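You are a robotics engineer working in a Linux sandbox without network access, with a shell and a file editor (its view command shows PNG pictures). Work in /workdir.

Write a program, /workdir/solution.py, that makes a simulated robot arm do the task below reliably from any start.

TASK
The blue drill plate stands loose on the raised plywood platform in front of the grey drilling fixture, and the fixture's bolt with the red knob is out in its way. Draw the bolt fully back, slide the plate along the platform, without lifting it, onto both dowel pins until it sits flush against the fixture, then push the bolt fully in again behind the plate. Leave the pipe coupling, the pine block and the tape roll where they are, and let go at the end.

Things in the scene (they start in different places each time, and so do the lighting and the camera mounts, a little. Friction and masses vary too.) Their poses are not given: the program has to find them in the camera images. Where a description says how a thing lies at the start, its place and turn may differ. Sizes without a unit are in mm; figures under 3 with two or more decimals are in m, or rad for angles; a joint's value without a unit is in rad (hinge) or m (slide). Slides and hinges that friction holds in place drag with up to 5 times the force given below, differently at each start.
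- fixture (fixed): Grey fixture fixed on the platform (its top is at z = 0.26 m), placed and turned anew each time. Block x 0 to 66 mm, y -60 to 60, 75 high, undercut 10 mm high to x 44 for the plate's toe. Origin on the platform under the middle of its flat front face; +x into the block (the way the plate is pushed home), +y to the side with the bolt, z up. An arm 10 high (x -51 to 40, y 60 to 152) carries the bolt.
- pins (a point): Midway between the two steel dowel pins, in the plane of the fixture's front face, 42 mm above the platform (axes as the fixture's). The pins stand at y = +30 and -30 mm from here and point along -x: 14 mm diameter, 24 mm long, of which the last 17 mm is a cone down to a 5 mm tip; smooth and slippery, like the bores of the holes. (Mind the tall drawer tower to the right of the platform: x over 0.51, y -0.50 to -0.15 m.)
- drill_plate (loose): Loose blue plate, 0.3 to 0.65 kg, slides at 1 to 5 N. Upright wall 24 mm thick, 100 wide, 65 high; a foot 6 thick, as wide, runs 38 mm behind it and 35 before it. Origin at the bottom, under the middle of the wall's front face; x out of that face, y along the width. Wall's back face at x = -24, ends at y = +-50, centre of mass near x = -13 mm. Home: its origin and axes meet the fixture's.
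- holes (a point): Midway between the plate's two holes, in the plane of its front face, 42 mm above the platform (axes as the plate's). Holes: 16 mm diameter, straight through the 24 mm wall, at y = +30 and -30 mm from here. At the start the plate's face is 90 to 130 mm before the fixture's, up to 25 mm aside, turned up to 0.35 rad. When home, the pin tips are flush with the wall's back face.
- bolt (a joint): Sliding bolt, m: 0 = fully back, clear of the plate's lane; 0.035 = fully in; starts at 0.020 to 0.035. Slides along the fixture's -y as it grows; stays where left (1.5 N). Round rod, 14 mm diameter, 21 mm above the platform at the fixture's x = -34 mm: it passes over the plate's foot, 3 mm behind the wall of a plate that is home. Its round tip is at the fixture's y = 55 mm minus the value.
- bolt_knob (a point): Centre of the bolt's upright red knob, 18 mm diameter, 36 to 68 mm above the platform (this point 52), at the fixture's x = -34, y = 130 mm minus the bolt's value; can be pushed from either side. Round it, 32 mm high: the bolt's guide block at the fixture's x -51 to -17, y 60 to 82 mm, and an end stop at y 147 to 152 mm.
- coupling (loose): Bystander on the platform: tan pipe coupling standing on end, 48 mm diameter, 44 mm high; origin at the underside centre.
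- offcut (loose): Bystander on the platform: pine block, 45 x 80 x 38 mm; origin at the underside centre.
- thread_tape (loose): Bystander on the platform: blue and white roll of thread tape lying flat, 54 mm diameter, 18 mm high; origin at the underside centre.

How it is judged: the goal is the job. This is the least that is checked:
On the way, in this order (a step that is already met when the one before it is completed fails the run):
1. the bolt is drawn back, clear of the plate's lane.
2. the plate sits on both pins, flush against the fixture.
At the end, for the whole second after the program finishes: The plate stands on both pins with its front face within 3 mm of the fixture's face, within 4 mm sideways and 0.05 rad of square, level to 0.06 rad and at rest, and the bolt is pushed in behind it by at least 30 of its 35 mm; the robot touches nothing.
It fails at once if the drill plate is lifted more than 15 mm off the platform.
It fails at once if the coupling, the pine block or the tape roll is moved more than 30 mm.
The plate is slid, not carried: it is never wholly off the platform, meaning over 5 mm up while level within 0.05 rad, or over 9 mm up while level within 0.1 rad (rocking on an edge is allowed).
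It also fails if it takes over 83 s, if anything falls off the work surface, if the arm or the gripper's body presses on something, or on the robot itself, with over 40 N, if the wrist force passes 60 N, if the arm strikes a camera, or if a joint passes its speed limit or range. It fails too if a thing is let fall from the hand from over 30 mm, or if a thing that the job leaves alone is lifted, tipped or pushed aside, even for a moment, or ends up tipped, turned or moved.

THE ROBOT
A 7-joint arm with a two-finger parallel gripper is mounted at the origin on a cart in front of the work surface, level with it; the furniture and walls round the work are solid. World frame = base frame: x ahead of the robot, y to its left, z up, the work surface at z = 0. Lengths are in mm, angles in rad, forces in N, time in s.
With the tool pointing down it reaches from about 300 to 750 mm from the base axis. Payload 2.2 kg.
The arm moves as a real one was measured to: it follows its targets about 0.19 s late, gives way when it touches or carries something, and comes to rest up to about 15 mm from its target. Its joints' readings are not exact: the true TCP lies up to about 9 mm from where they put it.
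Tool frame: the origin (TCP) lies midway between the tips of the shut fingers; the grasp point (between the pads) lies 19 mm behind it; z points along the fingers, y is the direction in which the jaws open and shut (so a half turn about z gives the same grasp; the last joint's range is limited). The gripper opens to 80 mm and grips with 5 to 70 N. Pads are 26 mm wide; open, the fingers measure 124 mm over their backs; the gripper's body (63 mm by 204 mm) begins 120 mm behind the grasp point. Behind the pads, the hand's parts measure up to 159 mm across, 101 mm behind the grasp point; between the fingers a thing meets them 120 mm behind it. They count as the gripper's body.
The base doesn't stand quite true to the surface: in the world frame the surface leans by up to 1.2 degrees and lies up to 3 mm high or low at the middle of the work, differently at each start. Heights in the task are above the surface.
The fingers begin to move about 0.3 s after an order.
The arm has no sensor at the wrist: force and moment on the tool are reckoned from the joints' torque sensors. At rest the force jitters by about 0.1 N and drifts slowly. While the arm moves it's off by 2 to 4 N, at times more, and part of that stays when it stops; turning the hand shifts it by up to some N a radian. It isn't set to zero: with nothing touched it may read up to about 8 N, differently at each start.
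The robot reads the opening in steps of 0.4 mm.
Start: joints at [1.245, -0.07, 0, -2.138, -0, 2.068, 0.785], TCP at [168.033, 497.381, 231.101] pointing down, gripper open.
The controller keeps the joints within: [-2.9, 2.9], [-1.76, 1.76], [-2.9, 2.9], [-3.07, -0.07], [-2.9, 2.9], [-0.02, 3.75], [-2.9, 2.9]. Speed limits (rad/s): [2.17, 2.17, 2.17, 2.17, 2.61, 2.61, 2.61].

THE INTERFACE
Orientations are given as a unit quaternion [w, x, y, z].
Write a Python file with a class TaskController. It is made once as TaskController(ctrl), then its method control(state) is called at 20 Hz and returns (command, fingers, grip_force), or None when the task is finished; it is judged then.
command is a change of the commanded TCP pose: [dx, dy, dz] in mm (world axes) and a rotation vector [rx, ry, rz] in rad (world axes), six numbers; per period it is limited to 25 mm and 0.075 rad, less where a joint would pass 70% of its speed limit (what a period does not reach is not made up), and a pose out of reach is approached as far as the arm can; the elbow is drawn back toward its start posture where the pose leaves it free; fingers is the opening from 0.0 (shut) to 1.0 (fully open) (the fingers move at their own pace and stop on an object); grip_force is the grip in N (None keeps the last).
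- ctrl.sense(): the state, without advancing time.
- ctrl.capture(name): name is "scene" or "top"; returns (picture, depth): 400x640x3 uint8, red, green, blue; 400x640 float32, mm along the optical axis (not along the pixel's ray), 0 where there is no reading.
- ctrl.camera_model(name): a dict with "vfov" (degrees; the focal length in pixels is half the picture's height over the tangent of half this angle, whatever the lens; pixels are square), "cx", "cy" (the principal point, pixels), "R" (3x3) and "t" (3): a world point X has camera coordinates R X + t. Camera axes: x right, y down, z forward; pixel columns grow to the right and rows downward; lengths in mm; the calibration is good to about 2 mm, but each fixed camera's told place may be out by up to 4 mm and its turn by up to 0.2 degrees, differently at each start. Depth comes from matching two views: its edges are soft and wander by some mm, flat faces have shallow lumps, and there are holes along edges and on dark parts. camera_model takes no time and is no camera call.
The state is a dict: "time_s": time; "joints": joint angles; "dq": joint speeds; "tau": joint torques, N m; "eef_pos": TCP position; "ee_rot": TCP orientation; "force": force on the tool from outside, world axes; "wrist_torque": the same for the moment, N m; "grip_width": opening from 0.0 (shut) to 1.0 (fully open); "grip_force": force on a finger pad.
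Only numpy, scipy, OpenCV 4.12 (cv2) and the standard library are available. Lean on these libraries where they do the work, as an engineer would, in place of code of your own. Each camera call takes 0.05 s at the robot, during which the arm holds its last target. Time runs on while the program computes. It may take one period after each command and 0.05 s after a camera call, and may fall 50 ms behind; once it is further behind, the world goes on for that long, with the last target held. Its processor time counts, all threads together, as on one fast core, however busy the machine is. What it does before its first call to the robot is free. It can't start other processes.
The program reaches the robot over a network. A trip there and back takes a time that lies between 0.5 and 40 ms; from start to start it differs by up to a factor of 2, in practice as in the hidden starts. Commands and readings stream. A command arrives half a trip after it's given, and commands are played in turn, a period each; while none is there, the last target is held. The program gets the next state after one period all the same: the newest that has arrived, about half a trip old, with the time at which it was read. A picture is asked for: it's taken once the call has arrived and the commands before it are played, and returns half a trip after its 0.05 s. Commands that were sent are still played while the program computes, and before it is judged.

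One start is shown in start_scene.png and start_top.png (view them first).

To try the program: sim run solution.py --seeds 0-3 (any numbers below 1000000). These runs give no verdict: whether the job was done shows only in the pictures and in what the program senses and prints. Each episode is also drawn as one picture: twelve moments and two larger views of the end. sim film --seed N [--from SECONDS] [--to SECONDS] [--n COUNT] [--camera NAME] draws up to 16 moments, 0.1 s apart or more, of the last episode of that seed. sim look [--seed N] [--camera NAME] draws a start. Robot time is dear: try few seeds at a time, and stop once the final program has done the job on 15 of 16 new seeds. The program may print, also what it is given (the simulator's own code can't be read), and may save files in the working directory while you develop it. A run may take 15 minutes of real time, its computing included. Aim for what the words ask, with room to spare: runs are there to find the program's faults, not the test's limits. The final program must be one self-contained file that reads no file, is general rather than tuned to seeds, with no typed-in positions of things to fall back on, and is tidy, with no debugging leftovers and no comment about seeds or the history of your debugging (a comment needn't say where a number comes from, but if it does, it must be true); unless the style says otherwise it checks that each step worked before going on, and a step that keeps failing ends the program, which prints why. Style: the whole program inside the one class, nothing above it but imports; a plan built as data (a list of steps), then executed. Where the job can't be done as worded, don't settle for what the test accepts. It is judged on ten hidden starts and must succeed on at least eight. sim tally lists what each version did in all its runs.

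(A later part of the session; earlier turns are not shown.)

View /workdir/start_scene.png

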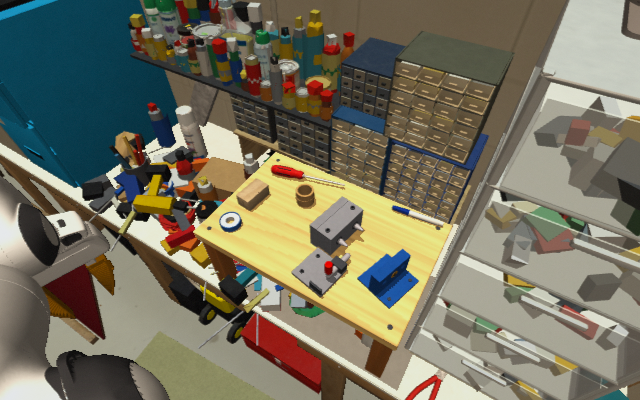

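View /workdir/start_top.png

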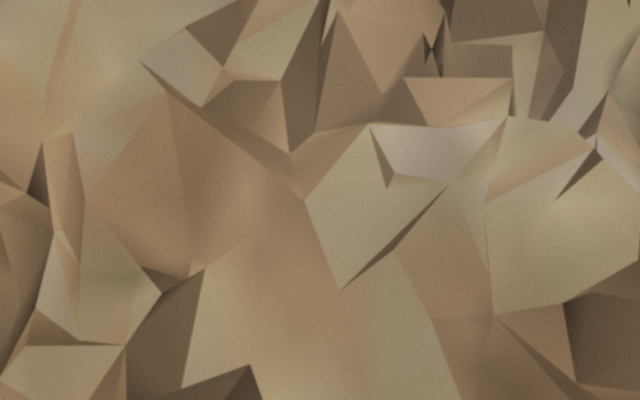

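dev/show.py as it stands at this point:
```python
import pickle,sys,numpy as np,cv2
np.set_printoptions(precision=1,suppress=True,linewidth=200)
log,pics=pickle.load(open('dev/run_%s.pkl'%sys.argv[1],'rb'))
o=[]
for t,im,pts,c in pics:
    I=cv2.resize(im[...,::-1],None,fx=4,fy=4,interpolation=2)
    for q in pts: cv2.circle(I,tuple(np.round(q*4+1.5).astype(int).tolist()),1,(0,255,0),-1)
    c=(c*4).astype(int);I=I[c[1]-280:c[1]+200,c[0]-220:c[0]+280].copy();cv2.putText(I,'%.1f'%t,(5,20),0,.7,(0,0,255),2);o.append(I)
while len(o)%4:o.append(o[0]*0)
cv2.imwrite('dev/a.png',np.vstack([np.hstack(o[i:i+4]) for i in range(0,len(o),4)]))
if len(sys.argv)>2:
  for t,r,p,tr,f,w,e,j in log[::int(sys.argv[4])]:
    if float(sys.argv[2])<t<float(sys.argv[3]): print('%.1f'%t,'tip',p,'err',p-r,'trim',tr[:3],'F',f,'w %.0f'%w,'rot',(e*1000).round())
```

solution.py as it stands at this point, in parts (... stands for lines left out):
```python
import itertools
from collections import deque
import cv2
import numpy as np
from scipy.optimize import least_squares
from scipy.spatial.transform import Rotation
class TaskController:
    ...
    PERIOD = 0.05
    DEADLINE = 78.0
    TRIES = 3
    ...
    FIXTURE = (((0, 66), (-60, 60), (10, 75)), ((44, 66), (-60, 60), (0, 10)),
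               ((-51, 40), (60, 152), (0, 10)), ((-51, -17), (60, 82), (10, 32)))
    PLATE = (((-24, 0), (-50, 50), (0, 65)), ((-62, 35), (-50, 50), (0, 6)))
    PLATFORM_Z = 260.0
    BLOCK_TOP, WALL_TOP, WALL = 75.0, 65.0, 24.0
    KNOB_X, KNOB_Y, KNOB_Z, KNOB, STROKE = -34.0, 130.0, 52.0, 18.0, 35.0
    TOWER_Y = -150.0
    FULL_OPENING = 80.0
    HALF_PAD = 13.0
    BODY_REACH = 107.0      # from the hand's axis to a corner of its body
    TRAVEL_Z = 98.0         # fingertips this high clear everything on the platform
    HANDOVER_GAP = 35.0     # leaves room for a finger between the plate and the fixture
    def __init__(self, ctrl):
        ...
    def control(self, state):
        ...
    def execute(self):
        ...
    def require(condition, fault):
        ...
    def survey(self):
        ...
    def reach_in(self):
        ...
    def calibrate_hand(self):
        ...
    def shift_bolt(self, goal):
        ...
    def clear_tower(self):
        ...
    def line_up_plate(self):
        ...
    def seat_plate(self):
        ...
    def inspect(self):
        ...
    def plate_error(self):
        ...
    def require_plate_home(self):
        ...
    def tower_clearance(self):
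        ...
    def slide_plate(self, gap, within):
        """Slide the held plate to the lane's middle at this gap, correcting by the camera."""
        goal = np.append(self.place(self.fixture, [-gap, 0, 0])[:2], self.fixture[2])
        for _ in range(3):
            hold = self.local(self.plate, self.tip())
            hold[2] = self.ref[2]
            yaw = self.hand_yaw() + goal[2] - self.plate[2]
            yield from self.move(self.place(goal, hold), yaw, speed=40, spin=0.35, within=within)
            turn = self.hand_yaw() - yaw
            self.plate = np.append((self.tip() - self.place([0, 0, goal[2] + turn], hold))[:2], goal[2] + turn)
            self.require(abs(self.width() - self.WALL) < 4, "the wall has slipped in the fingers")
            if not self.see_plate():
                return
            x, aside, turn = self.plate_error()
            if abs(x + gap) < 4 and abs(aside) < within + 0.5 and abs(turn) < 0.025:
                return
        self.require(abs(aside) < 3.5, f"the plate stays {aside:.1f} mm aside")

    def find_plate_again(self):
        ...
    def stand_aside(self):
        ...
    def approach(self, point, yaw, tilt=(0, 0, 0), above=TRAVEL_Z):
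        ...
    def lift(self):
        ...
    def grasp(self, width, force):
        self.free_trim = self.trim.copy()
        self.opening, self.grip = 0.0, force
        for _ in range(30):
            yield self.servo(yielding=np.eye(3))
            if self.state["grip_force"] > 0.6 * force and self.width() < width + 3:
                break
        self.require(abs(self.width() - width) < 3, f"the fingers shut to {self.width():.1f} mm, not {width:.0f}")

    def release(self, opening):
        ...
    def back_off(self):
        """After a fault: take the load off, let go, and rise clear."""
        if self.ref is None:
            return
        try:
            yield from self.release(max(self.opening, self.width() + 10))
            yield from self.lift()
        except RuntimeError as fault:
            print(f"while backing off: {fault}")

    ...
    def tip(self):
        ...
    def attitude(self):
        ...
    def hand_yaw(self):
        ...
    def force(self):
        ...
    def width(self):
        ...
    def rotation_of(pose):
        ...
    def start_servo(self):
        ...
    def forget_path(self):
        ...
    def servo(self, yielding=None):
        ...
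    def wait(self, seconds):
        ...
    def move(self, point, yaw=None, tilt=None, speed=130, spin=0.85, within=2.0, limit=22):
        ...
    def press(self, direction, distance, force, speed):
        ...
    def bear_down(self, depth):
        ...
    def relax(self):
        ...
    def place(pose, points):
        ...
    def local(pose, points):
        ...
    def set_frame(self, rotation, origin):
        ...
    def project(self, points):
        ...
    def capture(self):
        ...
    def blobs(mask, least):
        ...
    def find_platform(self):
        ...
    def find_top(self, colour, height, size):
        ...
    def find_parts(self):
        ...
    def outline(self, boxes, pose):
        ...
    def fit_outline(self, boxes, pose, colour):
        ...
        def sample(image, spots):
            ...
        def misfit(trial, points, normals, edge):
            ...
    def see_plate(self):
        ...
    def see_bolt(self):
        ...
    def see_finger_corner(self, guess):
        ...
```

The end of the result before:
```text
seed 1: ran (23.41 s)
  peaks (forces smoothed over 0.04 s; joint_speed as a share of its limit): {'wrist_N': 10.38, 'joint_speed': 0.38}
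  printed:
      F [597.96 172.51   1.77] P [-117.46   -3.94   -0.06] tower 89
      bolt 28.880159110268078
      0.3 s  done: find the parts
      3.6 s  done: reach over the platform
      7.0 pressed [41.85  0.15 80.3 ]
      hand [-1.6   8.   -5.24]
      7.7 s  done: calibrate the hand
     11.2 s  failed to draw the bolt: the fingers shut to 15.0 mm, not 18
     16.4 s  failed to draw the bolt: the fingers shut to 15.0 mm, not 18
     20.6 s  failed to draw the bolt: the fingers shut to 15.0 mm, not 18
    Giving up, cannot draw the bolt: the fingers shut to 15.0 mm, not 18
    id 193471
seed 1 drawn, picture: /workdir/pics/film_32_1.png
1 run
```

```bash
cd /workdir; python3 dev/show.py 193471 2 13 4; sim film --seed 1 --from 9.5 --to 11.5 --n 4
```

View /workdir/dev/a.png

```text
2.1 tip [347.9 293.4 117. ] err [60.1 47.9 -1.2] trim [-1.6 -0.9 -0.4] F [-1.7  1.3 -2.2] w 0 rot [ -6.   6. -85.]
2.3 tip [307.6 253.6 115.2] err [66.7 54.9 -1.1] trim [-1.8 -1.1 -0.3] F [-1.  -0.8 -2. ] w 0 rot [ -4.  16. -98.]
2.5 tip [258.7 212.5 114.8] err [66.  61.9  0.6] trim [-1.8 -1.3 -0.2] F [-1.5 -1.  -0.8] w 0 rot [   3.   23. -104.]
2.7 tip [205.5 172.6 112.3] err [58.8 67.9 -0. ] trim [-1.7 -1.2 -0.2] F [-3.  -0.9 -2. ] w 0 rot [   6.   28. -101.]
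2.9 tip [155.4 127.6 110.2] err [49.3 63.6 -0.4] trim [-1.5 -1.  -0.1] F [-0.7 -0.4 -1.7] w 0 rot [  1.  18. -90.]
3.1 tip [112.6  83.4 107.8] err [38.9 51.7 -1.5] trim [-1.3 -0.8  0. ] F [-0.3 -1.7 -1.6] w 0 rot [ -3.   6. -74.]
3.3 tip [ 78.6  47.3 105.5] err [26.6 37.3 -2.9] trim [-1.1 -0.4  0.3] F [-1.5 -1.  -2.1] w 0 rot [ -4.   4. -54.]
3.5 tip [ 53.   21.  104.3] err [10.6 20.6 -3.7] trim [-0.9  0.6  1. ] F [-1.6 -1.6 -2.9] w 0 rot [ -7.   5. -31.]
3.7 tip [ 39.4   5.1 103.9] err [-2.6  5.1  0.9] trim [-1.2  3.1  2.9] F [-1.2 -1.9 -2.2] w 0 rot [-11.   6. -11.]
3.9 tip [ 40.7   0.2 103.1] err [-1.3  0.2  5.1] trim [-2.3  5.3  4.2] F [-2.1 -2.2 -0.2] w 0 rot [-9.  6. -2.]
4.1 tip [ 46.    0.9 101.1] err [4.  0.9 3.1] trim [-2.1  4.4  3.7] F [-1.6 -1.9 -2. ] w 0 rot [-5. 11.  7.]
4.3 tip [ 46.9   1.  100.3] err [4.9 1.  2.3] trim [-1.   1.7  2.6] F [-1.2 -0.5 -2. ] w 0 rot [ 0. 14.  9.]
4.5 tip [44.7  0.5 99.3] err [2.7 0.5 1.3] trim [-0.1 -0.3  1.7] F [-1.9 -1.1 -2.3] w 0 rot [ 4. 16.  6.]
4.7 tip [43.6 -1.9 96.9] err [ 1.6 -1.9 -1.1] trim [-0.5 -1.5  1.8] F [-0.9 -1.7 -1.4] w 0 rot [10. 12.  3.]
4.9 tip [43.  -2.4 95.9] err [ 1.  -2.4 -2.1] trim [-1.8 -2.5  3. ] F [-2.2 -1.9 -0.4] w 0 rot [11.  6.  6.]
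5.1 tip [42.5 -0.7 97.2] err [ 0.5 -0.7  2.2] trim [-2.6 -3.   3.3] F [-0.8 -3.1 -0. ] w 0 rot [5. 1. 6.]
5.3 tip [42.6  0.9 97.2] err [0.6 0.9 6.2] trim [-2.3 -3.3  3.3] F [-0.9 -2.1 -0.4] w 0 rot [ 1. -3.  3.]
5.5 tip [42.3  1.3 93. ] err [0.3 1.3 6. ] trim [-1.5 -3.4  3.3] F [-1.7 -2.7 -1.1] w 0 rot [-1. -2.  0.]
5.7 tip [41.9  1.2 88.6] err [-0.1  1.2  5.6] trim [-0.9 -3.3  3.3] F [-1.8 -1.2  0.4] w 0 rot [-1. -0. -1.]
5.9 tip [41.7  0.7 84.9] err [-0.3  0.7  5.9] trim [-0.4 -3.   3.3] F [-1.1 -0.9 -0.4] w 0 rot [ 0.  0. -1.]
6.1 tip [41.8  0.2 81. ] err [-0.2  0.2  6. ] trim [-0.2 -2.8  3.3] F [-1.4 -0.3  0.6] w 0 rot [ 1.  1. -1.]
6.3 tip [41.8  0.1 80.8] err [-0.2  0.1  9.8] trim [-0.2 -2.7  3.3] F [-1.   1.2  1.8] w 0 rot [ 1. -2. -0.]
6.5 tip [41.8  0.1 80.6] err [-0.2  0.1 13.6] trim [-0.1 -2.6  3.3] F [-1.3 -0.1  4. ] w 0 rot [ 2. -5. -0.]
6.7 tip [41.8  0.1 80.5] err [-0.2  0.1 17.5] trim [-0.1 -2.5  3.3] F [-1.3 -0.3  6.3] w 0 rot [ 3. -8. -0.]
6.9 tip [41.8  0.2 80.3] err [-0.2  0.2 18.3] trim [-0.1 -2.5  3.3] F [-1.2 -0.8  8.3] w 0 rot [ 4. -9. -0.]
7.1 tip [41.8  0.2 80.3] err [-0.2  0.2 18.3] trim [-0.1 -2.5  3.3] F [-1.5 -0.8  9. ] w 0 rot [ 4. -9. -0.]
7.4 tip [50.   0.  75.4] err [ 0.  -0.1 -9.1] trim [-2.1 -2.7  3.2] F [-1.8  0.3  4.2] w 0 rot [ 4. -9.  0.]
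7.6 tip [51.   2.3 79.1] err [  1.    2.2 -18.2] trim [-1.7 -2.9  3.8] F [-2.4 -2.9 -3.4] w 0 rot [ 3. -4.  2.]
7.8 tip [51.3  4.3 92.8] err [ 4.3  0.6 -5.2] trim [ 0.3 -3.1  4.8] F [-1.4 -0.9 -1.9] w 0 rot [ 2. -1.  3.]
8.0 tip [ 49.5   3.7 100.7] err [ 14.7 -14.7   2.7] trim [ 1.5 -3.5  3.7] F [-2.  -2.2 -1.2] w 0 rot [ 2. -3.  0.]
8.2 tip [40.7  4.8 99.1] err [ 24.8 -36.4   1.1] trim [ 0.8 -4.2  3.1] F [ 0.5 -2.9 -1.8] w 13 rot [ -3.   1. -11.]
8.4 tip [23.3 21.3 96.5] err [ 28.2 -45.   -1.5] trim [ 0.  -4.8  3.2] F [-1.6 -1.5 -2.5] w 32 rot [-11.  19. -24.]
8.6 tip [  1.8  48.4 100. ] err [ 24.4 -39.    2. ] trim [-0.7 -5.1  3.2] F [-0.3 -2.2 -0.1] w 46 rot [-13.  28. -24.]
8.8 tip [-17.4  74.7 102.7] err [ 15.3 -24.8   4.7] trim [-1.7 -5.3  2.4] F [-2.3 -0.5 -1.2] w 46 rot [-10.  26. -22.]
9.0 tip [-29.8  94.1 102. ] err [ 4.2 -7.   4. ] trim [-2.6 -4.9  0.7] F [-3.5 -1.7 -2.1] w 46 rot [ -7.  22. -18.]
9.2 tip [-32.9 102.2  99.5] err [1.1 1.1 1.5] trim [-1.5 -4.2 -0.8] F [-1.  -2.6 -0.7] w 46 rot [ -2.  14. -11.]
9.4 tip [-32.9 102.6  96.2] err [1.1 1.5 0.9] trim [-0.1 -4.2 -0.5] F [-2.1 -1.4 -1.7] w 46 rot [ 1.  4. -3.]
9.6 tip [-32.9 101.2  93.9] err [1.1 0.1 9.4] trim [ 0.4 -4.6  0.7] F [-1.4 -2.   0.5] w 46 rot [ 3. -1.  2.]
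9.8 tip [-33.3 100.1  87.6] err [ 0.7 -1.  18.6] trim [ 0.3 -4.9  0.9] F [-1.9 -1.6 -0.6] w 46 rot [ 3. -4.  3.]
10.0 tip [-33.8 100.   74. ] err [ 0.2 -1.1 19.9] trim [-0.1 -5.1  0.7] F [-1.6 -1.8  0.3] w 46 rot [ 2. -4.  2.]
10.2 tip [-34.  100.9  58. ] err [-0.  -0.2 12.8] trim [-0.3 -5.2  0.9] F [-2.  -1.  -2.6] w 46 rot [ 1. -2.  2.]
10.4 tip [-34.1 102.2  46.2] err [-0.1  1.1  2.2] trim [ 0.  -5.1  2.1] F [-1.3 -2.  -0.3] w 46 rot [0. 0. 2.]
10.6 tip [-34.1 102.8  43. ] err [-0.1  1.7 -1. ] trim [ 0.2 -5.   2.5] F [-1.3 -2.4 -1.2] w 46 rot [-1.  1.  2.]
10.8 tip [-34.3 102.5  43.1] err [-0.3  1.4 -0.9] trim [ 0.2 -5.   2.5] F [-1.5 -2.7 -0.9] w 46 rot [-1.  0.  2.]
11.0 tip [-34.5 102.4  43.1] err [-0.5  1.3 -0.9] trim [ 0.2 -5.   2.5] F [-1.2 -3.1 -1.2] w 33 rot [-1. -0.  1.]
11.2 tip [-34.7 102.4  43.2] err [0. 0. 0.] trim [ 0.2 -5.   2.5] F [-1.7 -0.9 -1.2] w 15 rot [-1. -0.  1.]
11.4 tip [-34.7 102.4  43.1] err [-0.   0.1 -0. ] trim [ 0.2 -5.   2.5] F [-1.5 -2.5 -1.5] w 15 rot [-2. -1.  1.]
11.6 tip [-34.7 102.4  43.2] err [-0.   0.1 -0. ] trim [ 0.2 -5.   2.5] F [-1.5 -2.6 -1.6] w 15 rot [-2. -1.  1.]
11.8 tip [-35.1 102.4  43.2] err [-0.4  0.1 -0. ] trim [ 0.2 -5.   2.5] F [-2.3 -1.6 -1.3] w 22 rot [-2. -1.  0.]
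12.0 tip [-36.5 102.4  43.2] err [ -1.8   0.  -10.3] trim [ 0.1 -4.3  2.5] F [-2.7 -2.2 -1.4] w 25 rot [-2. -1. -2.]
12.2 tip [-36.4 102.2  45.4] err [ -1.7  -0.2 -31.2] trim [-0.  -3.7  3.3] F [-0.5 -0.6 -1.7] w 25 rot [-1. -5. -2.]
12.4 tip [-35.5  99.5  62.1] err [ -0.8  -2.9 -33.2] trim [-0.5 -3.6  4.6] F [-1.2 -1.4 -1. ] w 25 rot [  2. -21.  -1.]
12.6 tip [-35.3 100.1  87.4] err [ -0.7  -2.2 -10.6] trim [-1.5 -3.5  6. ] F [-0.9 -2.  -2.2] w 25 rot [  3. -26.  -0.]
12.8 tip [-35.3 101.5  99.7] err [-1.3  0.4  1.7] trim [-2.4 -3.3  4.4] F [-2.  -2.3 -1.8] w 25 rot [  2. -24.  -0.]
picture: /workdir/pics/part_0_1.png
```

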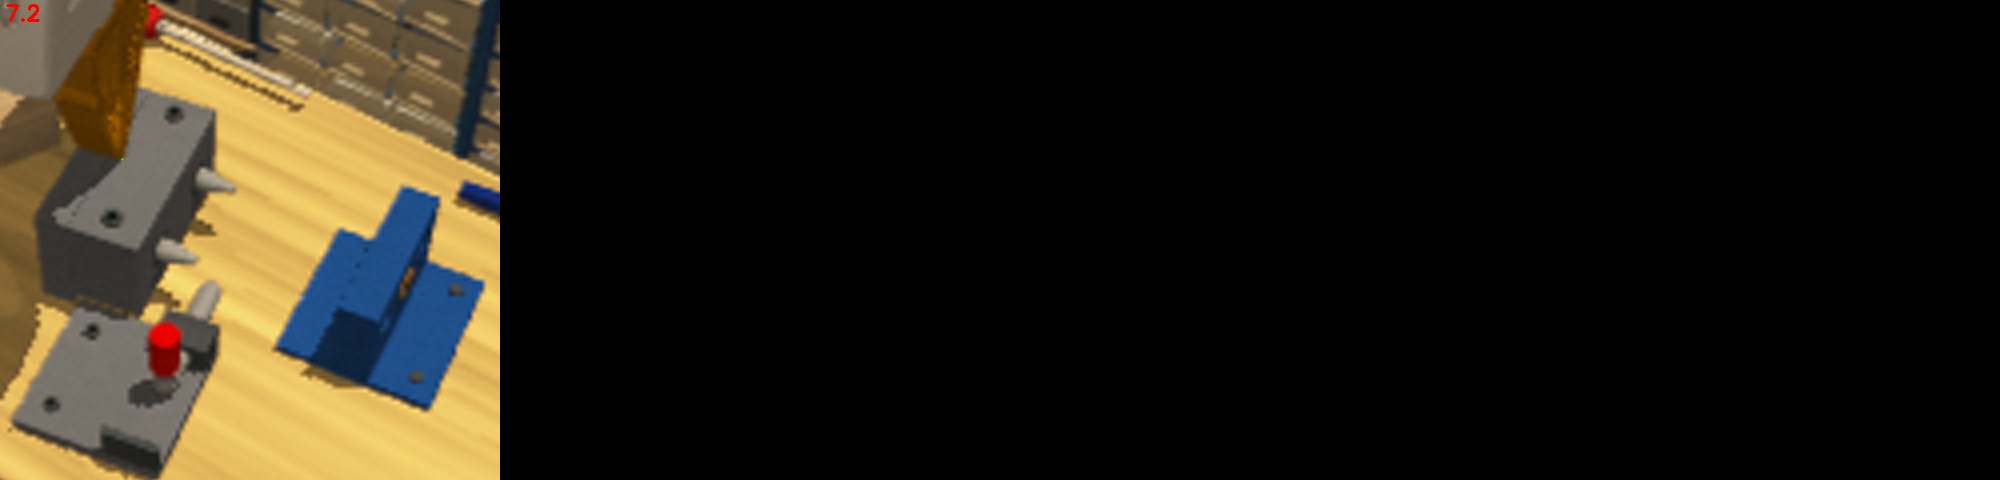

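```bash
cd /workdir; python3 - <<'E'
s=open('solution.py').read()
s=s.replace('''        self.require(abs(self.width() - width) < 3, f"the fingers shut to {self.width():.1f} mm, not {width:.0f}")
''','''        self.require_held(width)

    def require_held(self, width):
        """The pads give under the grip, so the opening reads a few mm less than the thing is thick."""
        self.require(-8 < self.width() - width < 3, f"the fingers are {self.width():.1f} mm apart, not {width:.0f}")
''')
s=s.replace('''self.require(abs(self.width() - self.WALL) < 4, "the wall has slipped in the fingers")''','self.require_held(self.WALL)')
s=s.replace("self.width() + 10))","self.width() + 14))")
open('solution.py','w').write(s)
E
python3 dev/mk.py; sim run dev/dbg.py --seeds 1;python3 dev/show.py 193471 10 80 5
```

View /workdir/dev/a.png

```text
seed 1: ran (51.62 s)
  peaks (forces smoothed over 0.04 s; joint_speed as a share of its limit): {'wrist_N': 19.91, 'joint_speed': 0.47}
  printed:
      F [597.96 172.51   1.77] P [-117.46   -3.94   -0.06] tower 89
      bolt 28.880159110268078
      0.3 s  done: find the parts
      3.6 s  done: reach over the platform
      7.0 pressed [41.85  0.15 80.3 ]
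      hand [-1.6   8.   -5.24]
      7.7 s  done: calibrate the hand
      14.1 pressed [-34.37 131.27  43.09]
     15.6 s  done: draw the bolt
     15.6 s  done: clear the tower
      20.2 plate True [-117.46   -3.94   -0.06] -> [-115.36   -3.99   -0.05]
      21.7 plate True [-116.5    -1.58    0.01] -> [-116.65   -1.22    0.01]
      24.9 plate True [-35.08   1.12   0.  ] -> [-35.13   1.91  -0.  ]
      27.2 plate True [-34.38   0.84  -0.  ] -> [-34.15   1.26   0.01]
      28.7 plate True [-34.15   1.26   0.01] -> [-30.75   2.61   0.01]
     28.7 s  done: line up the plate
      37.4 pressed [-33.37  -0.03  22.33]
      38.8 plate True [0. 0. 0.] -> [ 0.78  0.21 -0.  ]
     38.8 s  done: seat the plate
      46.8 pressed [-34.4   94.94  43.77]
     48.3 s  done: push the bolt in
      bolt 35.60205986762748
      50.1 plate True [ 0.78  0.21 -0.  ] -> [ 0.75  0.09 -0.01]
     50.1 s  done: withdraw and inspect
    id 193471
seed 1 drawn, picture: /workdir/pics/film_33_1.png
1 run
10.2 tip [-34.  100.6  61.8] err [ 0.  -0.5 15.1] trim [-0.3 -5.2  0.8] F [-2.1 -3.5 -0.9] w 46 rot [ 1. -2.  2.]
10.4 tip [-34.1 102.2  46.2] err [-0.1  1.1  2.2] trim [ 0.  -5.1  2.1] F [-1.3 -2.  -0.3] w 46 rot [0. 0. 2.]
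10.7 tip [-34.2 102.7  43. ] err [-0.2  1.6 -1. ] trim [ 0.2 -5.   2.5] F [-1.3 -2.2 -1.1] w 46 rot [-1.  1.  2.]
10.9 tip [-34.4 102.4  43.1] err [-0.4  1.3 -0.9] trim [ 0.2 -5.   2.5] F [-1.5 -2.7 -1.3] w 43 rot [-1. -0.  2.]
11.2 tip [-34.6 102.4  43.2] err [-0.6  1.2 -0.8] trim [ 0.2 -5.   2.5] F [-1.4 -2.9 -1.2] w 19 rot [-1. -0.  1.]
11.4 tip [-34.7 102.4  43.2] err [-0.7 -4.9 -0.8] trim [ 0.1 -4.5  3.1] F [-2.  -2.7 -2. ] w 15 rot [-2. -1.  1.]
11.7 tip [-34.6 102.5  43.2] err [ -0.6 -11.1  -0.8] trim [ 0.  -4.1  3.7] F [-2.3 -5.  -3.3] w 15 rot [-1. -5.  1.]
11.9 tip [-34.6 105.4  43.2] err [ -0.6 -14.5  -0.8] trim [-0.  -3.7  4.2] F [-2.7 -5.7 -3.7] w 15 rot [-0. -7.  1.]
12.2 tip [-34.6 110.7  43.1] err [ -0.6 -15.5  -0.9] trim [-0.1 -3.3  4.8] F [-1.9 -6.1 -4.5] w 15 rot [-0. -6.  1.]
12.4 tip [-34.5 115.8  43.1] err [ -0.5 -16.6  -0.9] trim [-0.2 -2.9  5.4] F [-1.8 -5.1 -2.6] w 15 rot [ 0. -5.  2.]
12.7 tip [-34.5 121.1  43.1] err [ -0.5 -17.5  -0.9] trim [-0.3 -2.6  6. ] F [-0.6 -5.5 -2.7] w 15 rot [ 0. -4.  2.]
12.9 tip [-34.5 126.5  43.1] err [ -0.5 -18.4  -0.9] trim [-0.3 -2.3  6.5] F [-2.  -5.9 -5. ] w 15 rot [ 0. -4.  2.]
13.2 tip [-34.5 131.   43.1] err [ -0.5 -20.2  -0.9] trim [-0.4 -2.   7.2] F [-2.6 -9.3 -6. ] w 15 rot [ 0. -5.  2.]
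13.4 tip [-34.4 131.   43.1] err [ -0.4 -26.3  -0.9] trim [-0.4 -1.7  7.8] F [ -2.4 -11.9  -6.8] w 15 rot [ 1. -7.  2.]
13.7 tip [-34.4 131.1  43.1] err [ -0.4 -32.5  -0.9] trim [-0.5 -1.4  8.4] F [ -2.1 -15.4  -8.2] w 15 rot [  2. -12.   2.]
13.9 tip [-34.4 131.2  43.1] err [ -0.4 -38.7  -0.9] trim [-0.6 -1.1  9. ] F [ -1.2 -18.2 -10.8] w 15 rot [  2. -16.   2.]
14.2 tip [-34.4 131.3  43.1] err [-0.  0.  0.] trim [ 0.2 -5.   2.5] F [ -1. -20. -11.] w 15 rot [  2. -17.   2.]
14.4 tip [-34.7 130.7  43. ] err [-0.3 -0.5 -0.1] trim [ 0.2 -5.   2.5] F [ 0.5 -3.  -2. ] w 15 rot [-2. -2.  2.]
14.7 tip [-34.9 131.   42.9] err [-0.6 -0.3 -0.2] trim [ 0.2 -5.   2.5] F [-0.5 -2.8 -1.5] w 18 rot [-8. 22.  1.]
14.9 tip [-38.7 131.   42.2] err [-4.3 -0.3 -6.9] trim [-0.2 -3.5  2.9] F [ 0.3 -1.  -1. ] w 32 rot [-8. 24. -6.]
15.2 tip [-38.5 130.1  44.5] err [ -4.1  -1.2 -32.2] trim [-0.8 -1.6  4.1] F [-2.  -2.2 -3.2] w 32 rot [-7. 20. -6.]
15.4 tip [-36.8 128.1  69.2] err [ -2.5  -3.2 -28.1] trim [-1.8 -1.   5.8] F [-2.1 -2.3 -2. ] w 32 rot [-3.  1. -3.]
15.7 tip [-36.3 129.2  96.8] err [-0.7 -0.5 -1.2] trim [-3.4 -0.1  5.7] F [-1.3 -1.9 -0.7] w 32 rot [ -1. -10.  18.]
15.9 tip [-36.5 129.9 100.1] err [5.8 9.8 2.1] trim [-4.1  0.5  3.6] F [-0.  -0.6 -2.2] w 32 rot [ -2.  -8. 124.]
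16.2 tip [-42.1 126.3  98.3] err [12.2 23.2  0.3] trim [-3.   0.7  3.2] F [-0.9  0.1 -1.1] w 52 rot [ -3.  -5. 225.]
16.4 tip [-53.9 110.2  97.6] err [16.  29.2 -0.4] trim [-2.2  0.8  3.2] F [-3.6 -0.5 -1.4] w 54 rot [ -4.  -6. 294.]
16.7 tip [-68.7  87.6  97.1] err [18.4 30.9 -0.9] trim [-1.5  0.9  3.3] F [-3.6  2.3 -0.8] w 54 rot [ -5.  -7. 327.]
16.9 tip [-84.7  63.3  97.1] err [18.9 30.  -0.9] trim [-1.   0.9  3.4] F [-2.5  2.4 -1.3] w 54 rot [ -7.  -6. 318.]
17.2 tip [-102.2   39.7   97. ] err [15.1 25.8 -1. ] trim [-0.5  1.   3.5] F [-3.   2.7 -2.1] w 54 rot [-10.  -3. 268.]
17.4 tip [-117.    19.4   96.8] err [ 9.3 18.2 -1.2] trim [0.2 1.3 3.7] F [-2.9  4.5 -1. ] w 54 rot [-13.  -0. 182.]
17.7 tip [-126.2    4.6   96.8] err [ 3.3  7.8 -1.2] trim [1.  1.9 4.2] F [-2.2  4.5 -1.8] w 54 rot [-12.   2.  72.]
17.9 tip [-129.6   -3.2   97.1] err [-0.1  0.1 -0.9] trim [0.8 2.6 4.9] F [-2.6  5.8 -1.4] w 54 rot [-8.  2.  6.]
18.2 tip [-129.9   -4.6   98.3] err [-0.5 -1.3  7.4] trim [-0.4  2.9  4.9] F [-3.5  5.7 -0.9] w 54 rot [-3.  1. -0.]
18.4 tip [-130.2   -3.7   96.1] err [-0.8 -0.5 23. ] trim [-1.1  3.1  3.1] F [-2.5  5.8 -0.8] w 54 rot [-1.  5. -2.]
18.7 tip [-130.2   -1.6   78.4] err [-0.8  1.6 25.1] trim [-0.6  3.5  0.9] F [-3.3  4.2 -0.2] w 54 rot [-1. 20. -3.]
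18.9 tip [-130.    -4.4   53.3] err [-0.6 -1.1 12.1] trim [-0.7  3.8  0.7] F [-3.1  5.3  0.3] w 54 rot [-0. 19. -2.]
19.2 tip [-129.6   -6.    37.3] err [-0.2 -2.7 -2.7] trim [-2.2  3.7  3.8] F [-3.2  4.8  0.1] w 54 rot [ 1. 14. -2.]
19.4 tip [-128.8   -4.4   38.5] err [ 0.6 -1.2 -1.5] trim [-3.7  3.2  7.1] F [-3.4  4.7 -1.9] w 54 rot [ 4.  5. -1.]
19.7 tip [-127.9   -1.8   44.4] err [1.5 1.5 4.4] trim [-3.7  3.1  7.2] F [-2.7  6.1 -0.9] w 54 rot [ 6. -4. -0.]
19.9 tip [-127.    -0.8   44.5] err [2.5 2.5 4.5] trim [-3.7  3.1  7.2] F [-3.8  5.3 -2.4] w 51 rot [ 7. -4.  1.]
20.2 tip [-126.1   -0.8   44.3] err [3.3 2.5 4.3] trim [-3.7  3.1  7.2] F [-4.6  4.8 -2.1] w 27 rot [ 7. -3.  3.]
20.5 tip [-126.4   -0.7   44.3] err [ 2.5 -1.6  0. ] trim [-1.6  1.4  4.2] F [-3.9  6.7 -2.2] w 22 rot [  7.  -3. -37.]
20.8 tip [-126.4   -0.7   44.3] err [ 2.3 -3.4  0. ] trim [-1.1 -0.5  4.2] F [-4.7  6.9 -1. ] w 22 rot [  5.  -3. -43.]
21.0 tip [-126.4   -0.7   44.3] err [ 2.2 -3.4  0. ] trim [-2.6 -2.6  4.2] F [-3.   4.5 -1.7] w 22 rot [  4.  -3. -17.]
21.3 tip [-126.7   -0.4   44.3] err [ 2.  -3.1  0. ] trim [-4.6 -4.6  4.2] F [-2.8  3.6 -2.3] w 22 rot [ 4. -3. -1.]
21.5 tip [-127.1    0.2   44.3] err [ 1.6 -2.5  0. ] trim [-6.4 -6.3  4.2] F [-1.8  3.5 -1.6] w 22 rot [ 3. -3.  6.]
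21.8 tip [-128.3    1.8   44.3] err [-0.  -0.9  0. ] trim [-7.5 -7.3  4.2] F [-0.9  2.4 -1.1] w 22 rot [ 1. -2.  6.]
22.1 tip [-128.9    2.6   44.3] err [-4.8 -0.1  0. ] trim [-7.8 -7.1  4.2] F [-2.2  3.1 -2. ] w 22 rot [ 1. -1.  5.]
22.3 tip [-128.6    3.    44.3] err [-13.    0.3   0. ] trim [-8.1 -5.1  4.2] F [-4.   3.2 -1.7] w 22 rot [-3. -1.  9.]
22.6 tip [-123.2    3.9   44.2] err [-19.4   1.3  -0. ] trim [-8.5 -1.7  4.2] F [-4.   4.9 -0.4] w 22 rot [-4.  0. 13.]
22.8 tip [-108.9    4.2   44.2] err [-18.7   1.6  -0.1] trim [-8.3  1.3  4.2] F [-4.8  4.  -1.4] w 22 rot [-1.  2.  7.]
23.1 tip [-91.6   3.9  44.1] err [-15.3   1.4  -0.1] trim [-7.9  2.5  4.2] F [-3.6  4.3 -1.5] w 22 rot [-1.  3.  3.]
23.3 tip [-76.1   3.6  44.1] err [-12.5   1.1  -0.2] trim [-7.2  2.3  4.2] F [-4.6  5.4 -2. ] w 22 rot [-1.  4.  0.]
23.6 tip [-63.8   3.5  44.1] err [-10.1   1.1  -0.2] trim [-6.5  1.8  4.2] F [-4.5  4.1 -2.1] w 22 rot [-1.  4. -1.]
23.8 tip [-54.4   3.6  44.1] err [-6.8  1.2 -0.2] trim [-5.8  1.6  4.2] F [-6.4  3.5 -1.3] w 22 rot [-1.  4. -1.]
24.1 tip [-48.5   3.7  44. ] err [-2.4  1.3 -0.2] trim [-4.9  1.7  4.2] F [-5.6  5.7 -3.4] w 22 rot [-1.  5. -0.]
24.3 tip [-46.8   3.7  44.1] err [-0.7  1.3 -0.2] trim [-4.   1.9  4.2] F [-4.4  5.2 -1.5] w 22 rot [-1.  5.  0.]
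24.6 tip [-46.8   3.7  44. ] err [-0.7  1.3 -0.2] trim [-3.1  2.5  4.2] F [-4.5  5.3 -1.6] w 22 rot [-1.  4.  0.]
24.8 tip [-46.3   3.6  44. ] err [-0.3  1.2 -0.2] trim [-2.3  3.1  4.2] F [-4.9  5.7 -1.4] w 22 rot [-1.  3.  0.]
25.2 tip [-45.4   3.2  44. ] err [ 0.7  1.7 -0.2] trim [-1.5  2.9  4.2] F [-4.6  4.4 -1.3] w 22 rot [-1.  1. -2.]
25.4 tip [-45.2   3.1  44.1] err [ 0.8  1.6 -0.2] trim [-0.4  2.5  4.2] F [-4.2  4.9 -1.7] w 22 rot [-1.  1. -2.]
25.7 tip [-45.2   3.1  44.1] err [ 0.8  1.5 -0.2] trim [0.8 2.1 4.2] F [-4.1  4.9 -1.8] w 22 rot [-1.  1. -2.]
25.9 tip [-45.2   3.1  44.1] err [ 0.9  1.5 -0.2] trim [2.  1.7 4.2] F [-3.5  5.1 -1.7] w 22 rot [-1.  1. -2.]
26.2 tip [-45.2   3.   44.1] err [ 0.8  1.5 -0.2] trim [3.2 1.3 4.2] F [-3.7  5.4 -1.8] w 22 rot [-1.  1. -2.]
26.4 tip [-45.2   3.   44.1] err [ 0.8  1.4 -0.2] trim [4.4 0.9 4.2] F [-3.7  5.2 -2. ] w 22 rot [-1.  1. -2.]
26.7 tip [-45.2   3.   44.1] err [ 0.8  1.4 -0.1] trim [5.5 0.4 4.2] F [-3.6  5.4 -1.9] w 22 rot [-1.  1. -2.]
26.9 tip [-45.2   2.9  44.1] err [ 0.8  1.4 -0.1] trim [6.7 0.1 4.2] F [-3.3  5.5 -1.7] w 22 rot [-1.  1. -2.]
27.2 tip [-45.4   2.5  44.2] err [ 0.6  1.  -0.1] trim [ 7.7 -0.3  4.2] F [-4.1  5.3 -3.3] w 22 rot [-0. -1. -2.]
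27.5 tip [-44.9   2.4  44.1] err [ 0.5 -0.  -0.1] trim [-3.7  3.1  7.2] F [-4.1  4.7 -3.6] w 22 rot [-0. -2. -1.]
27.8 tip [-42.    3.6  44.1] err [ 3.4  1.2 -0.1] trim [-3.7  3.1  7.2] F [-3.8  4.1 -2.6] w 22 rot [-0. -3.  3.]
28.0 tip [-41.2   3.6  46.2] err [4.2 1.2 1.4] trim [-3.4  2.5  6.9] F [-3.5  4.3 -0.9] w 35 rot [ 0. -6.  5.]
28.3 tip [-41.3   3.6  47.8] err [  4.1   1.2 -17.3] trim [-2.3  0.2  5.3] F [-3.6  3.6 -2.3] w 36 rot [ 1. -9.  4.]
28.5 tip [-43.7   1.5  59.2] err [  1.7  -0.9 -32.9] trim [-2.1 -0.6  6.4] F [-2.   4.2 -3.7] w 36 rot [  2. -18.   1.]
28.9 tip [-44.9   3.7  97.8] err [ 0.7  1.3 -0.2] trim [-1.9 -1.   6.7] F [-2.1  5.5 -1.6] w 36 rot [  2. -21. -10.]
29.1 tip [-45.    5.2 102.7] err [2.6 3.  4.7] trim [-0.6 -1.1  2.9] F [-1.8  3.2 -2.5] w 36 rot [  -3.  -17. -103.]
29.4 tip [-46.3   4.1  97.4] err [ 5.2  2.2 -0.6] trim [ 0.5 -1.3  1.9] F [-3.2  4.4 -0.6] w 47 rot [ -16.   -5. -207.]
29.6 tip [-53.1   1.9  95.2] err [ 3.7  0.3 -2.8] trim [ 0.6 -1.3  2.4] F [-2.3  4.3 -0.9] w 48 rot [ -31.   -0. -281.]
29.9 tip [-61.8   1.3  96.3] err [ 1.   0.2 -1.7] trim [ 0.5 -0.7  2.8] F [-3.6  2.1 -1.8] w 48 rot [ -36.    4. -319.]
30.1 tip [-67.4   1.   96.9] err [ 1.2  0.3 -1.1] trim [0.3 0.  2.9] F [-2.1  1.8 -1.5] w 48 rot [ -33.   10. -314.]
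30.4 tip [-72.4   0.5  96.9] err [ 1.1  0.2 -1.1] trim [0.1 0.7 3.1] F [-2.4 -1.3 -1. ] w 48 rot [ -29.   13. -266.]
30.6 tip [-76.5   0.1  97. ] err [ 0.2  0.  -1. ] trim [-0.1  1.7  3.4] F [-1.4 -1.6 -1.5] w 48 rot [ -22.   13. -181.]
30.9 tip [-78.6  -0.2  97.2] err [-0.9 -0.2 -0.8] trim [-0.5  2.9  3.8] F [-1.4 -2.  -1.4] w 48 rot [-12.   7. -70.]
31.1 tip [-78.3  -0.5  97.5] err [-0.5 -0.5 -0.3] trim [-1.   3.9  4.2] F [-1.2 -1.6 -2.5] w 48 rot [-4.  3. -5.]
31.4 tip [-77.   -0.6  97.6] err [ 0.8 -0.6  7.9] trim [-1.4  3.7  4.4] F [-2.8 -0.8 -2.1] w 48 rot [1. 3. 0.]
31.6 tip [-76.4   0.5  94.7] err [ 1.3  0.5 22.2] trim [-1.4  3.1  2.6] F [-1.2 -0.9 -0.3] w 48 rot [1. 9. 0.]
31.9 tip [-76.2   1.3  77.2] err [ 1.6  1.3 25.6] trim [-0.6  2.7  0.5] F [-1.4 -0.6  0.2] w 48 rot [ 1. 18.  0.]
32.1 tip [-76.5  -1.2  51.8] err [ 1.3 -1.2 18.7] trim [-0.7  2.2  0.2] F [-2.  -2.4 -2.1] w 48 rot [ 1. 16.  1.]
32.4 tip [-76.6  -2.5  30.7] err [ 1.1 -2.5  7.7] trim [-1.5  1.4  1.8] F [-1.  -0.3 -0.5] w 48 rot [ 1. 13.  2.]
32.6 tip [-76.8  -2.2  19.9] err [ 0.9 -2.2 -2.1] trim [-3.1  0.4  5.2] F [-2.7 -0.8 -1.3] w 48 rot [1. 9. 2.]
32.9 tip [-77.8   0.1  22.6] err [-2.2  0.1  0.6] trim [-3.7  0.   7. ] F [-2.1 -2.  -2.1] w 48 rot [1. 2. 0.]
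33.1 tip [-77.5   2.   26.3] err [-7.5  2.   4.3] trim [-2.7  0.2  4.8] F [-2.2 -0.7 -2.4] w 48 rot [ 2. -4. -1.]
33.4 tip [-73.3   2.3  24.4] err [-8.8  2.3  2.4] trim [-1.2  0.5  2.5] F [-2.7 -1.5 -1.8] w 48 rot [ 2. -3.  5.]
33.6 tip [-67.4   2.4  22.8] err [-8.4  2.4  0.8] trim [0.4 0.8 1.6] F [-2.4 -0.4 -2. ] w 48 rot [ 2. -2. 14.]
33.9 tip [-64.7   2.1  22.7] err [-11.1   2.1   0.7] trim [1.9 1.1 1.1] F [-4.1 -1.  -2.4] w 48 rot [ 2. -2. 10.]
34.1 tip [-59.7   1.8  22.8] err [-11.6   1.8   0.8] trim [3.2 1.4 0.6] F [-4.3 -1.9 -1.2] w 48 rot [ 1. -1.  3.]
34.4 tip [-53.5   1.5  22.7] err [-10.9   1.5   0.7] trim [4.3 1.6 0. ] F [-5.5 -1.4 -0.7] w 48 rot [ 1. -1. -2.]
34.6 tip [-48.3   1.   22.6] err [-11.3   1.    0.6] trim [ 5.1  1.8 -0.4] F [-4.6 -1.3 -0.1] w 48 rot [ 1. -1. -3.]
34.9 tip [-43.2   0.6  22.5] err [-11.6   0.6   0.5] trim [ 5.6  1.9 -0.8] F [-4.6 -2.9 -0.9] w 48 rot [ 1. -1. -2.]
35.1 tip [-37.9   0.2  22.4] err [-11.9   0.2   0.4] trim [ 5.8  1.9 -1.1] F [-3.7 -1.7  0.2] w 48 rot [ 1. -2. -1.]
35.4 tip [-35.2   0.2  22.2] err [-14.7   0.2   0.2] trim [ 5.9  1.9 -1.2] F [-7.2  0.   0.1] w 48 rot [ 0. -1. -4.]
35.6 tip [-34.6   0.2  22.2] err [-19.6   0.2   0.2] trim [ 6.   2.  -1.4] F [-9.6  1.1  0.7] w 48 rot [-0. -1. -7.]
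35.9 tip [-34.4   0.2  22.2] err [-24.8   0.2   0.2] trim [ 6.1  2.  -1.5] F [-10.6   1.2   2.3] w 48 rot [-2. -1. -8.]
36.1 tip [-34.3   0.1  22.2] err [-30.2   0.1   0.2] trim [ 6.2  2.  -1.6] F [-12.7   1.7   2.5] w 48 rot [-8. -3. -6.]
36.4 tip [-34.1   0.   22.3] err [-35.5   0.    0.3] trim [ 6.2  2.  -1.8] F [-14.3   2.3   3.1] w 48 rot [-11.  -3.  -4.]
36.6 tip [-33.9  -0.   22.3] err [-40.8  -0.    0.3] trim [ 6.2  2.  -2. ] F [-16.4   2.2   2.8] w 48 rot [-12.  -3.  -4.]
36.9 tip [-33.7  -0.   22.3] err [-46.1  -0.    0.3] trim [ 6.2  2.  -2.3] F [-18.2   2.6   3.1] w 48 rot [-12.  -4.  -4.]
37.1 tip [-33.5  -0.   22.3] err [-51.5  -0.    0.3] trim [ 6.2  2.  -2.5] F [-20.    2.8   3.7] w 48 rot [-13.  -4.  -3.]
37.4 tip [-33.4  -0.   22.3] err [0.2 0.  0. ] trim [-3.7  0.   6.8] F [-21.3   2.6   3.6] w 48 rot [-13.  -4.  -3.]
37.6 tip [-35.4  -0.1  22.5] err [ 3.2 -0.   0.2] trim [-3.8  0.4  6.7] F [-4.6  0.6 -2.1] w 48 rot [-2. -2. -3.]
37.9 tip [-40.6  -0.9  23.7] err [ 0.8 -0.9  0.8] trim [-4.4  1.5  6. ] F [-0.8 -0.8 -2.6] w 48 rot [42.  0.  7.]
38.1 tip [-41.2  -0.9  23.8] err [  0.1  -0.8 -17.4] trim [-5.1  2.3  5.4] F [-1.6 -2.4 -2.2] w 48 rot [42.  0.  8.]
38.4 tip [-37.3   0.5  35.8] err [  4.1   0.6 -37.3] trim [-5.   1.7  6.6] F [-3.  -2.7 -3.1] w 48 rot [42.  5. 17.]
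38.6 tip [-36.5   1.6  69.8] err [  4.9   1.7 -25.9] trim [-4.5  0.7  7.5] F [-2.  -2.  -2.5] w 48 rot [39.  3. 18.]
38.9 tip [-37.8   3.  102.4] err [ 3.4 -1.5  4.4] trim [-2.7 -1.3  5.3] F [-2.1 -2.6 -2.1] w 48 rot [34. -4. 12.]
39.2 tip [-39.8   4.  102.3] err [ -0.1 -26.2   4.3] trim [-1.9 -2.3  2.6] F [-1.4 -1.8 -0.7] w 48 rot [34.  1.  6.]
39.4 tip [-39.4  18.8  96.1] err [ -1.9 -50.2  -1.9] trim [-3.  -2.8  2.3] F [-1.8 -2.8 -2.2] w 46 rot [29. 23.  3.]
39.7 tip [-37.1  58.4  99.3] err [ -1.8 -48.1   1.3] trim [-3.9 -3.1  2.4] F [-2.4 -2.3 -1.9] w 46 rot [23. 39.  1.]
39.9 tip [-35.1 100.4 102.9] err [ -1.  -27.6   4.9] trim [-4.8 -3.4  1.5] F [-3.2 -3.3 -1.3] w 46 rot [14. 35. -0.]
40.2 tip [-34.  128.4 101.4] err [ 0.  -1.6  3.4] trim [-3.6 -3.4 -0.7] F [-1.9 -2.2 -1.1] w 46 rot [ 1. 25. -1.]
40.4 tip [-34.4 133.6  97.4] err [-0.4  3.6 -0.6] trim [ 0.3 -2.6 -1.5] F [-0.6 -1.6 -0.7] w 46 rot [-0.  8. -1.]
40.7 tip [-34.7 130.8  94.7] err [-0.7  0.8 -3.3] trim [ 1.9 -1.8  0.4] F [-1.5 -2.2 -0.4] w 46 rot [ 0. -2. -0.]
40.9 tip [-33.9 130.   94.9] err [ 0.1  0.  -3.1] trim [ 2.  -1.6  2.8] F [-1.5 -2.3 -1.1] w 46 rot [-0. -4.  0.]
41.2 tip [-33.4 130.1  95. ] err [ 0.6  0.1 -3. ] trim [ 2.1 -1.9  5.1] F [-2.  -2.5 -1. ] w 46 rot [-0. -4.  1.]
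41.4 tip [-33.4 129.1  96.6] err [ 0.6 -0.9 -0.2] trim [ 1.9 -2.4  6.8] F [-1.4 -0.2 -0.7] w 46 rot [ 1. -8.  1.]
41.7 tip [-33.3 128.2  98. ] err [ 0.7 -1.8 13.5] trim [ 1.  -3.   6.6] F [-1.3 -0.6 -1.3] w 46 rot [  1. -11.   1.]
41.9 tip [-33.4 131.   93.1] err [ 0.6  1.  28.1] trim [ 0.6 -3.4  4.2] F [-0.8 -3.1 -1. ] w 46 rot [-1. -1. -0.]
42.2 tip [-33.7 132.3  72.4] err [ 0.3  2.3 23.7] trim [ 1.5 -3.4  1.8] F [-1.8 -1.3  0.1] w 46 rot [-3.  7. -1.]
42.4 tip [-34.1 131.7  51.6] err [-0.1  1.7  7.6] trim [ 2.5 -3.2  0.3] F [-2.1 -1.3 -0.7] w 46 rot [-3.  9. -1.]
42.7 tip [-34.3 131.1  43.7] err [-0.3  1.1 -0.3] trim [ 3.2 -2.9  0.6] F [-1.5 -1.3 -1.5] w 46 rot [-2.  6. -2.]
42.9 tip [-34.2 129.5  43.9] err [-0.2 -0.5 -0.1] trim [ 3.2 -2.9  0.6] F [-1.9 -0.2 -1.7] w 46 rot [-1.  1. -1.]
43.2 tip [-34.2 128.9  43.8] err [-0.2 -1.1 -0.2] trim [ 3.2 -2.9  0.6] F [-1.4 -0.3 -1.2] w 29 rot [-0. -1. -2.]
43.4 tip [-34.2 129.3  43.5] err [-0.2  3.  -0.5] trim [ 3.2 -2.9  0.8] F [-1.6  0.7 -0.1] w 15 rot [-0. -0. -2.]
43.7 tip [-34.2 129.3  43.6] err [-0.2  9.3 -0.4] trim [ 3.1 -2.7  1.1] F [-1.8  0.3 -0.6] w 15 rot [-0. -0. -2.]
43.9 tip [-34.2 129.1  43.6] err [-0.2 15.4 -0.4] trim [ 3.1 -2.6  1.4] F [-2.3  2.3 -0.1] w 15 rot [ 0. -0. -2.]
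44.2 tip [-34.2 125.7  43.6] err [-0.2 18.2 -0.4] trim [ 3.1 -2.5  1.7] F [-1.7  1.7  0.5] w 15 rot [ 0. -1. -1.]
44.4 tip [-34.2 119.   43.6] err [-0.2 17.8 -0.4] trim [ 3.1 -2.4  2. ] F [-1.2  2.9  0.2] w 15 rot [ 1. -2. -1.]
44.7 tip [-34.2 112.   43.6] err [-0.2 17.  -0.4] trim [ 3.  -2.2  2.3] F [-2.4  1.4 -1.7] w 15 rot [ 1. -3. -1.]
44.9 tip [-34.3 104.9  43.7] err [-0.3 16.1 -0.3] trim [ 3.  -2.1  2.5] F [-2.8  2.   0.9] w 15 rot [ 1. -5. -0.]
45.2 tip [-34.3  97.4  43.7] err [-0.3 14.9 -0.3] trim [ 3.  -1.9  2.7] F [-2.4  2.7  0.8] w 15 rot [ 1. -7.  0.]
45.4 tip [-34.3  95.4  43.7] err [-0.3 19.2 -0.3] trim [ 2.9 -1.7  2.9] F [-2.2  4.6  0.7] w 15 rot [-1.  4.  0.]
45.7 tip [-34.4  95.4  43.8] err [-0.4 25.4 -0.2] trim [ 2.9 -1.4  3.1] F [-3.2  9.   0.9] w 15 rot [-4. 16.  0.]
45.9 tip [-34.4  95.3  43.7] err [-0.4 31.6 -0.3] trim [ 2.8 -1.2  3.2] F [-3.  12.5  1.9] w 15 rot [-5. 22.  1.]
46.2 tip [-34.4  95.2  43.7] err [-0.4 37.7 -0.3] trim [ 2.8 -0.9  3.4] F [-3.5 14.9  1.8] w 15 rot [-5. 22.  1.]
46.4 tip [-34.4  95.1  43.8] err [-0.4 43.9 -0.2] trim [ 2.7 -0.6  3.6] F [-3.6 16.8  2.3] w 15 rot [-5. 22.  1.]
46.7 tip [-34.4  95.   43.8] err [-0.4 48.7 -0.2] trim [ 2.7 -0.4  3.7] F [-3.7 18.8  2.8] w 15 rot [-5. 22.  1.]
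46.9 tip [-34.4  94.9  43.8] err [-0.  0.  0.] trim [ 3.2 -2.9  0.6] F [-3.7 19.3  3. ] w 15 rot [-5. 22.  1.]
47.2 tip [-34.3  95.2  43.8] err [0.1 0.3 0. ] trim [ 3.2 -2.9  0.6] F [-1.9  1.2 -0.8] w 15 rot [  5. -28.   1.]
47.4 tip [-34.3  94.3  43.8] err [ 0.1 -0.6 -0. ] trim [ 3.2 -2.9  0.6] F [-2.7 -0.7 -0.7] w 23 rot [ 12. -65.   1.]
47.7 tip [-34.8  94.3  43.3] err [ -0.4  -0.6 -10.6] trim [ 2.8 -2.8  0.7] F [-3.  -1.1 -0.4] w 32 rot [ 12. -65.   0.]
47.9 tip [-34.3  94.1  48.3] err [  0.1  -0.9 -34.3] trim [ 2.5 -2.8  2.2] F [-1.7 -2.5 -2.1] w 32 rot [ 10. -57.   2.]
48.2 tip [-33.8  94.2  77.5] err [  0.6  -0.7 -20.5] trim [ 2.3 -3.   3.7] F [-1.9 -2.2 -2.1] w 32 rot [  7. -49.   3.]
48.4 tip [-33.7  94.3  99.4] err [-5.9  1.9 -0. ] trim [ 2.  -3.4  2.4] F [-1.1 -2.1 -1.6] w 32 rot [  6. -44.   3.]
48.7 tip [-29.8  92.3  98.8] err [-27.1   9.5  -5.8] trim [ 1.8 -2.9  1.3] F [-3.2 -1.  -1.7] w 32 rot [  2. -24.   2.]
48.9 tip [ -7.5  83.7 100.7] err [-41.4  14.8 -11.5] trim [ 1.8 -2.   1.8] F [-4.2 -1.  -1.2] w 32 rot [ -1. -10.   1.]
49.2 tip [ 31.   71.1 109.2] err [-40.6  16.5 -10.9] trim [ 1.9 -1.6  2.2] F [-2.8 -1.2 -2. ] w 32 rot [-1. -6.  2.]
49.4 tip [ 70.   57.6 117.7] err [-29.6  13.7  -8.2] trim [ 2.2 -1.7  2.5] F [-2.  -1.1 -1.5] w 32 rot [ 1. -3.  3.]
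49.7 tip [ 98.4  45.6 123.5] err [-11.6   5.6  -4.5] trim [ 2.6 -2.3  3.1] F [-2.5 -1.2 -1.5] w 32 rot [-0.  1.  3.]
49.9 tip [109.8  38.3 126. ] err [-0.2 -1.7 -2. ] trim [ 2.6 -2.3  3.1] F [-2.1 -0.9 -1. ] w 32 rot [-1.  3.  2.]
```

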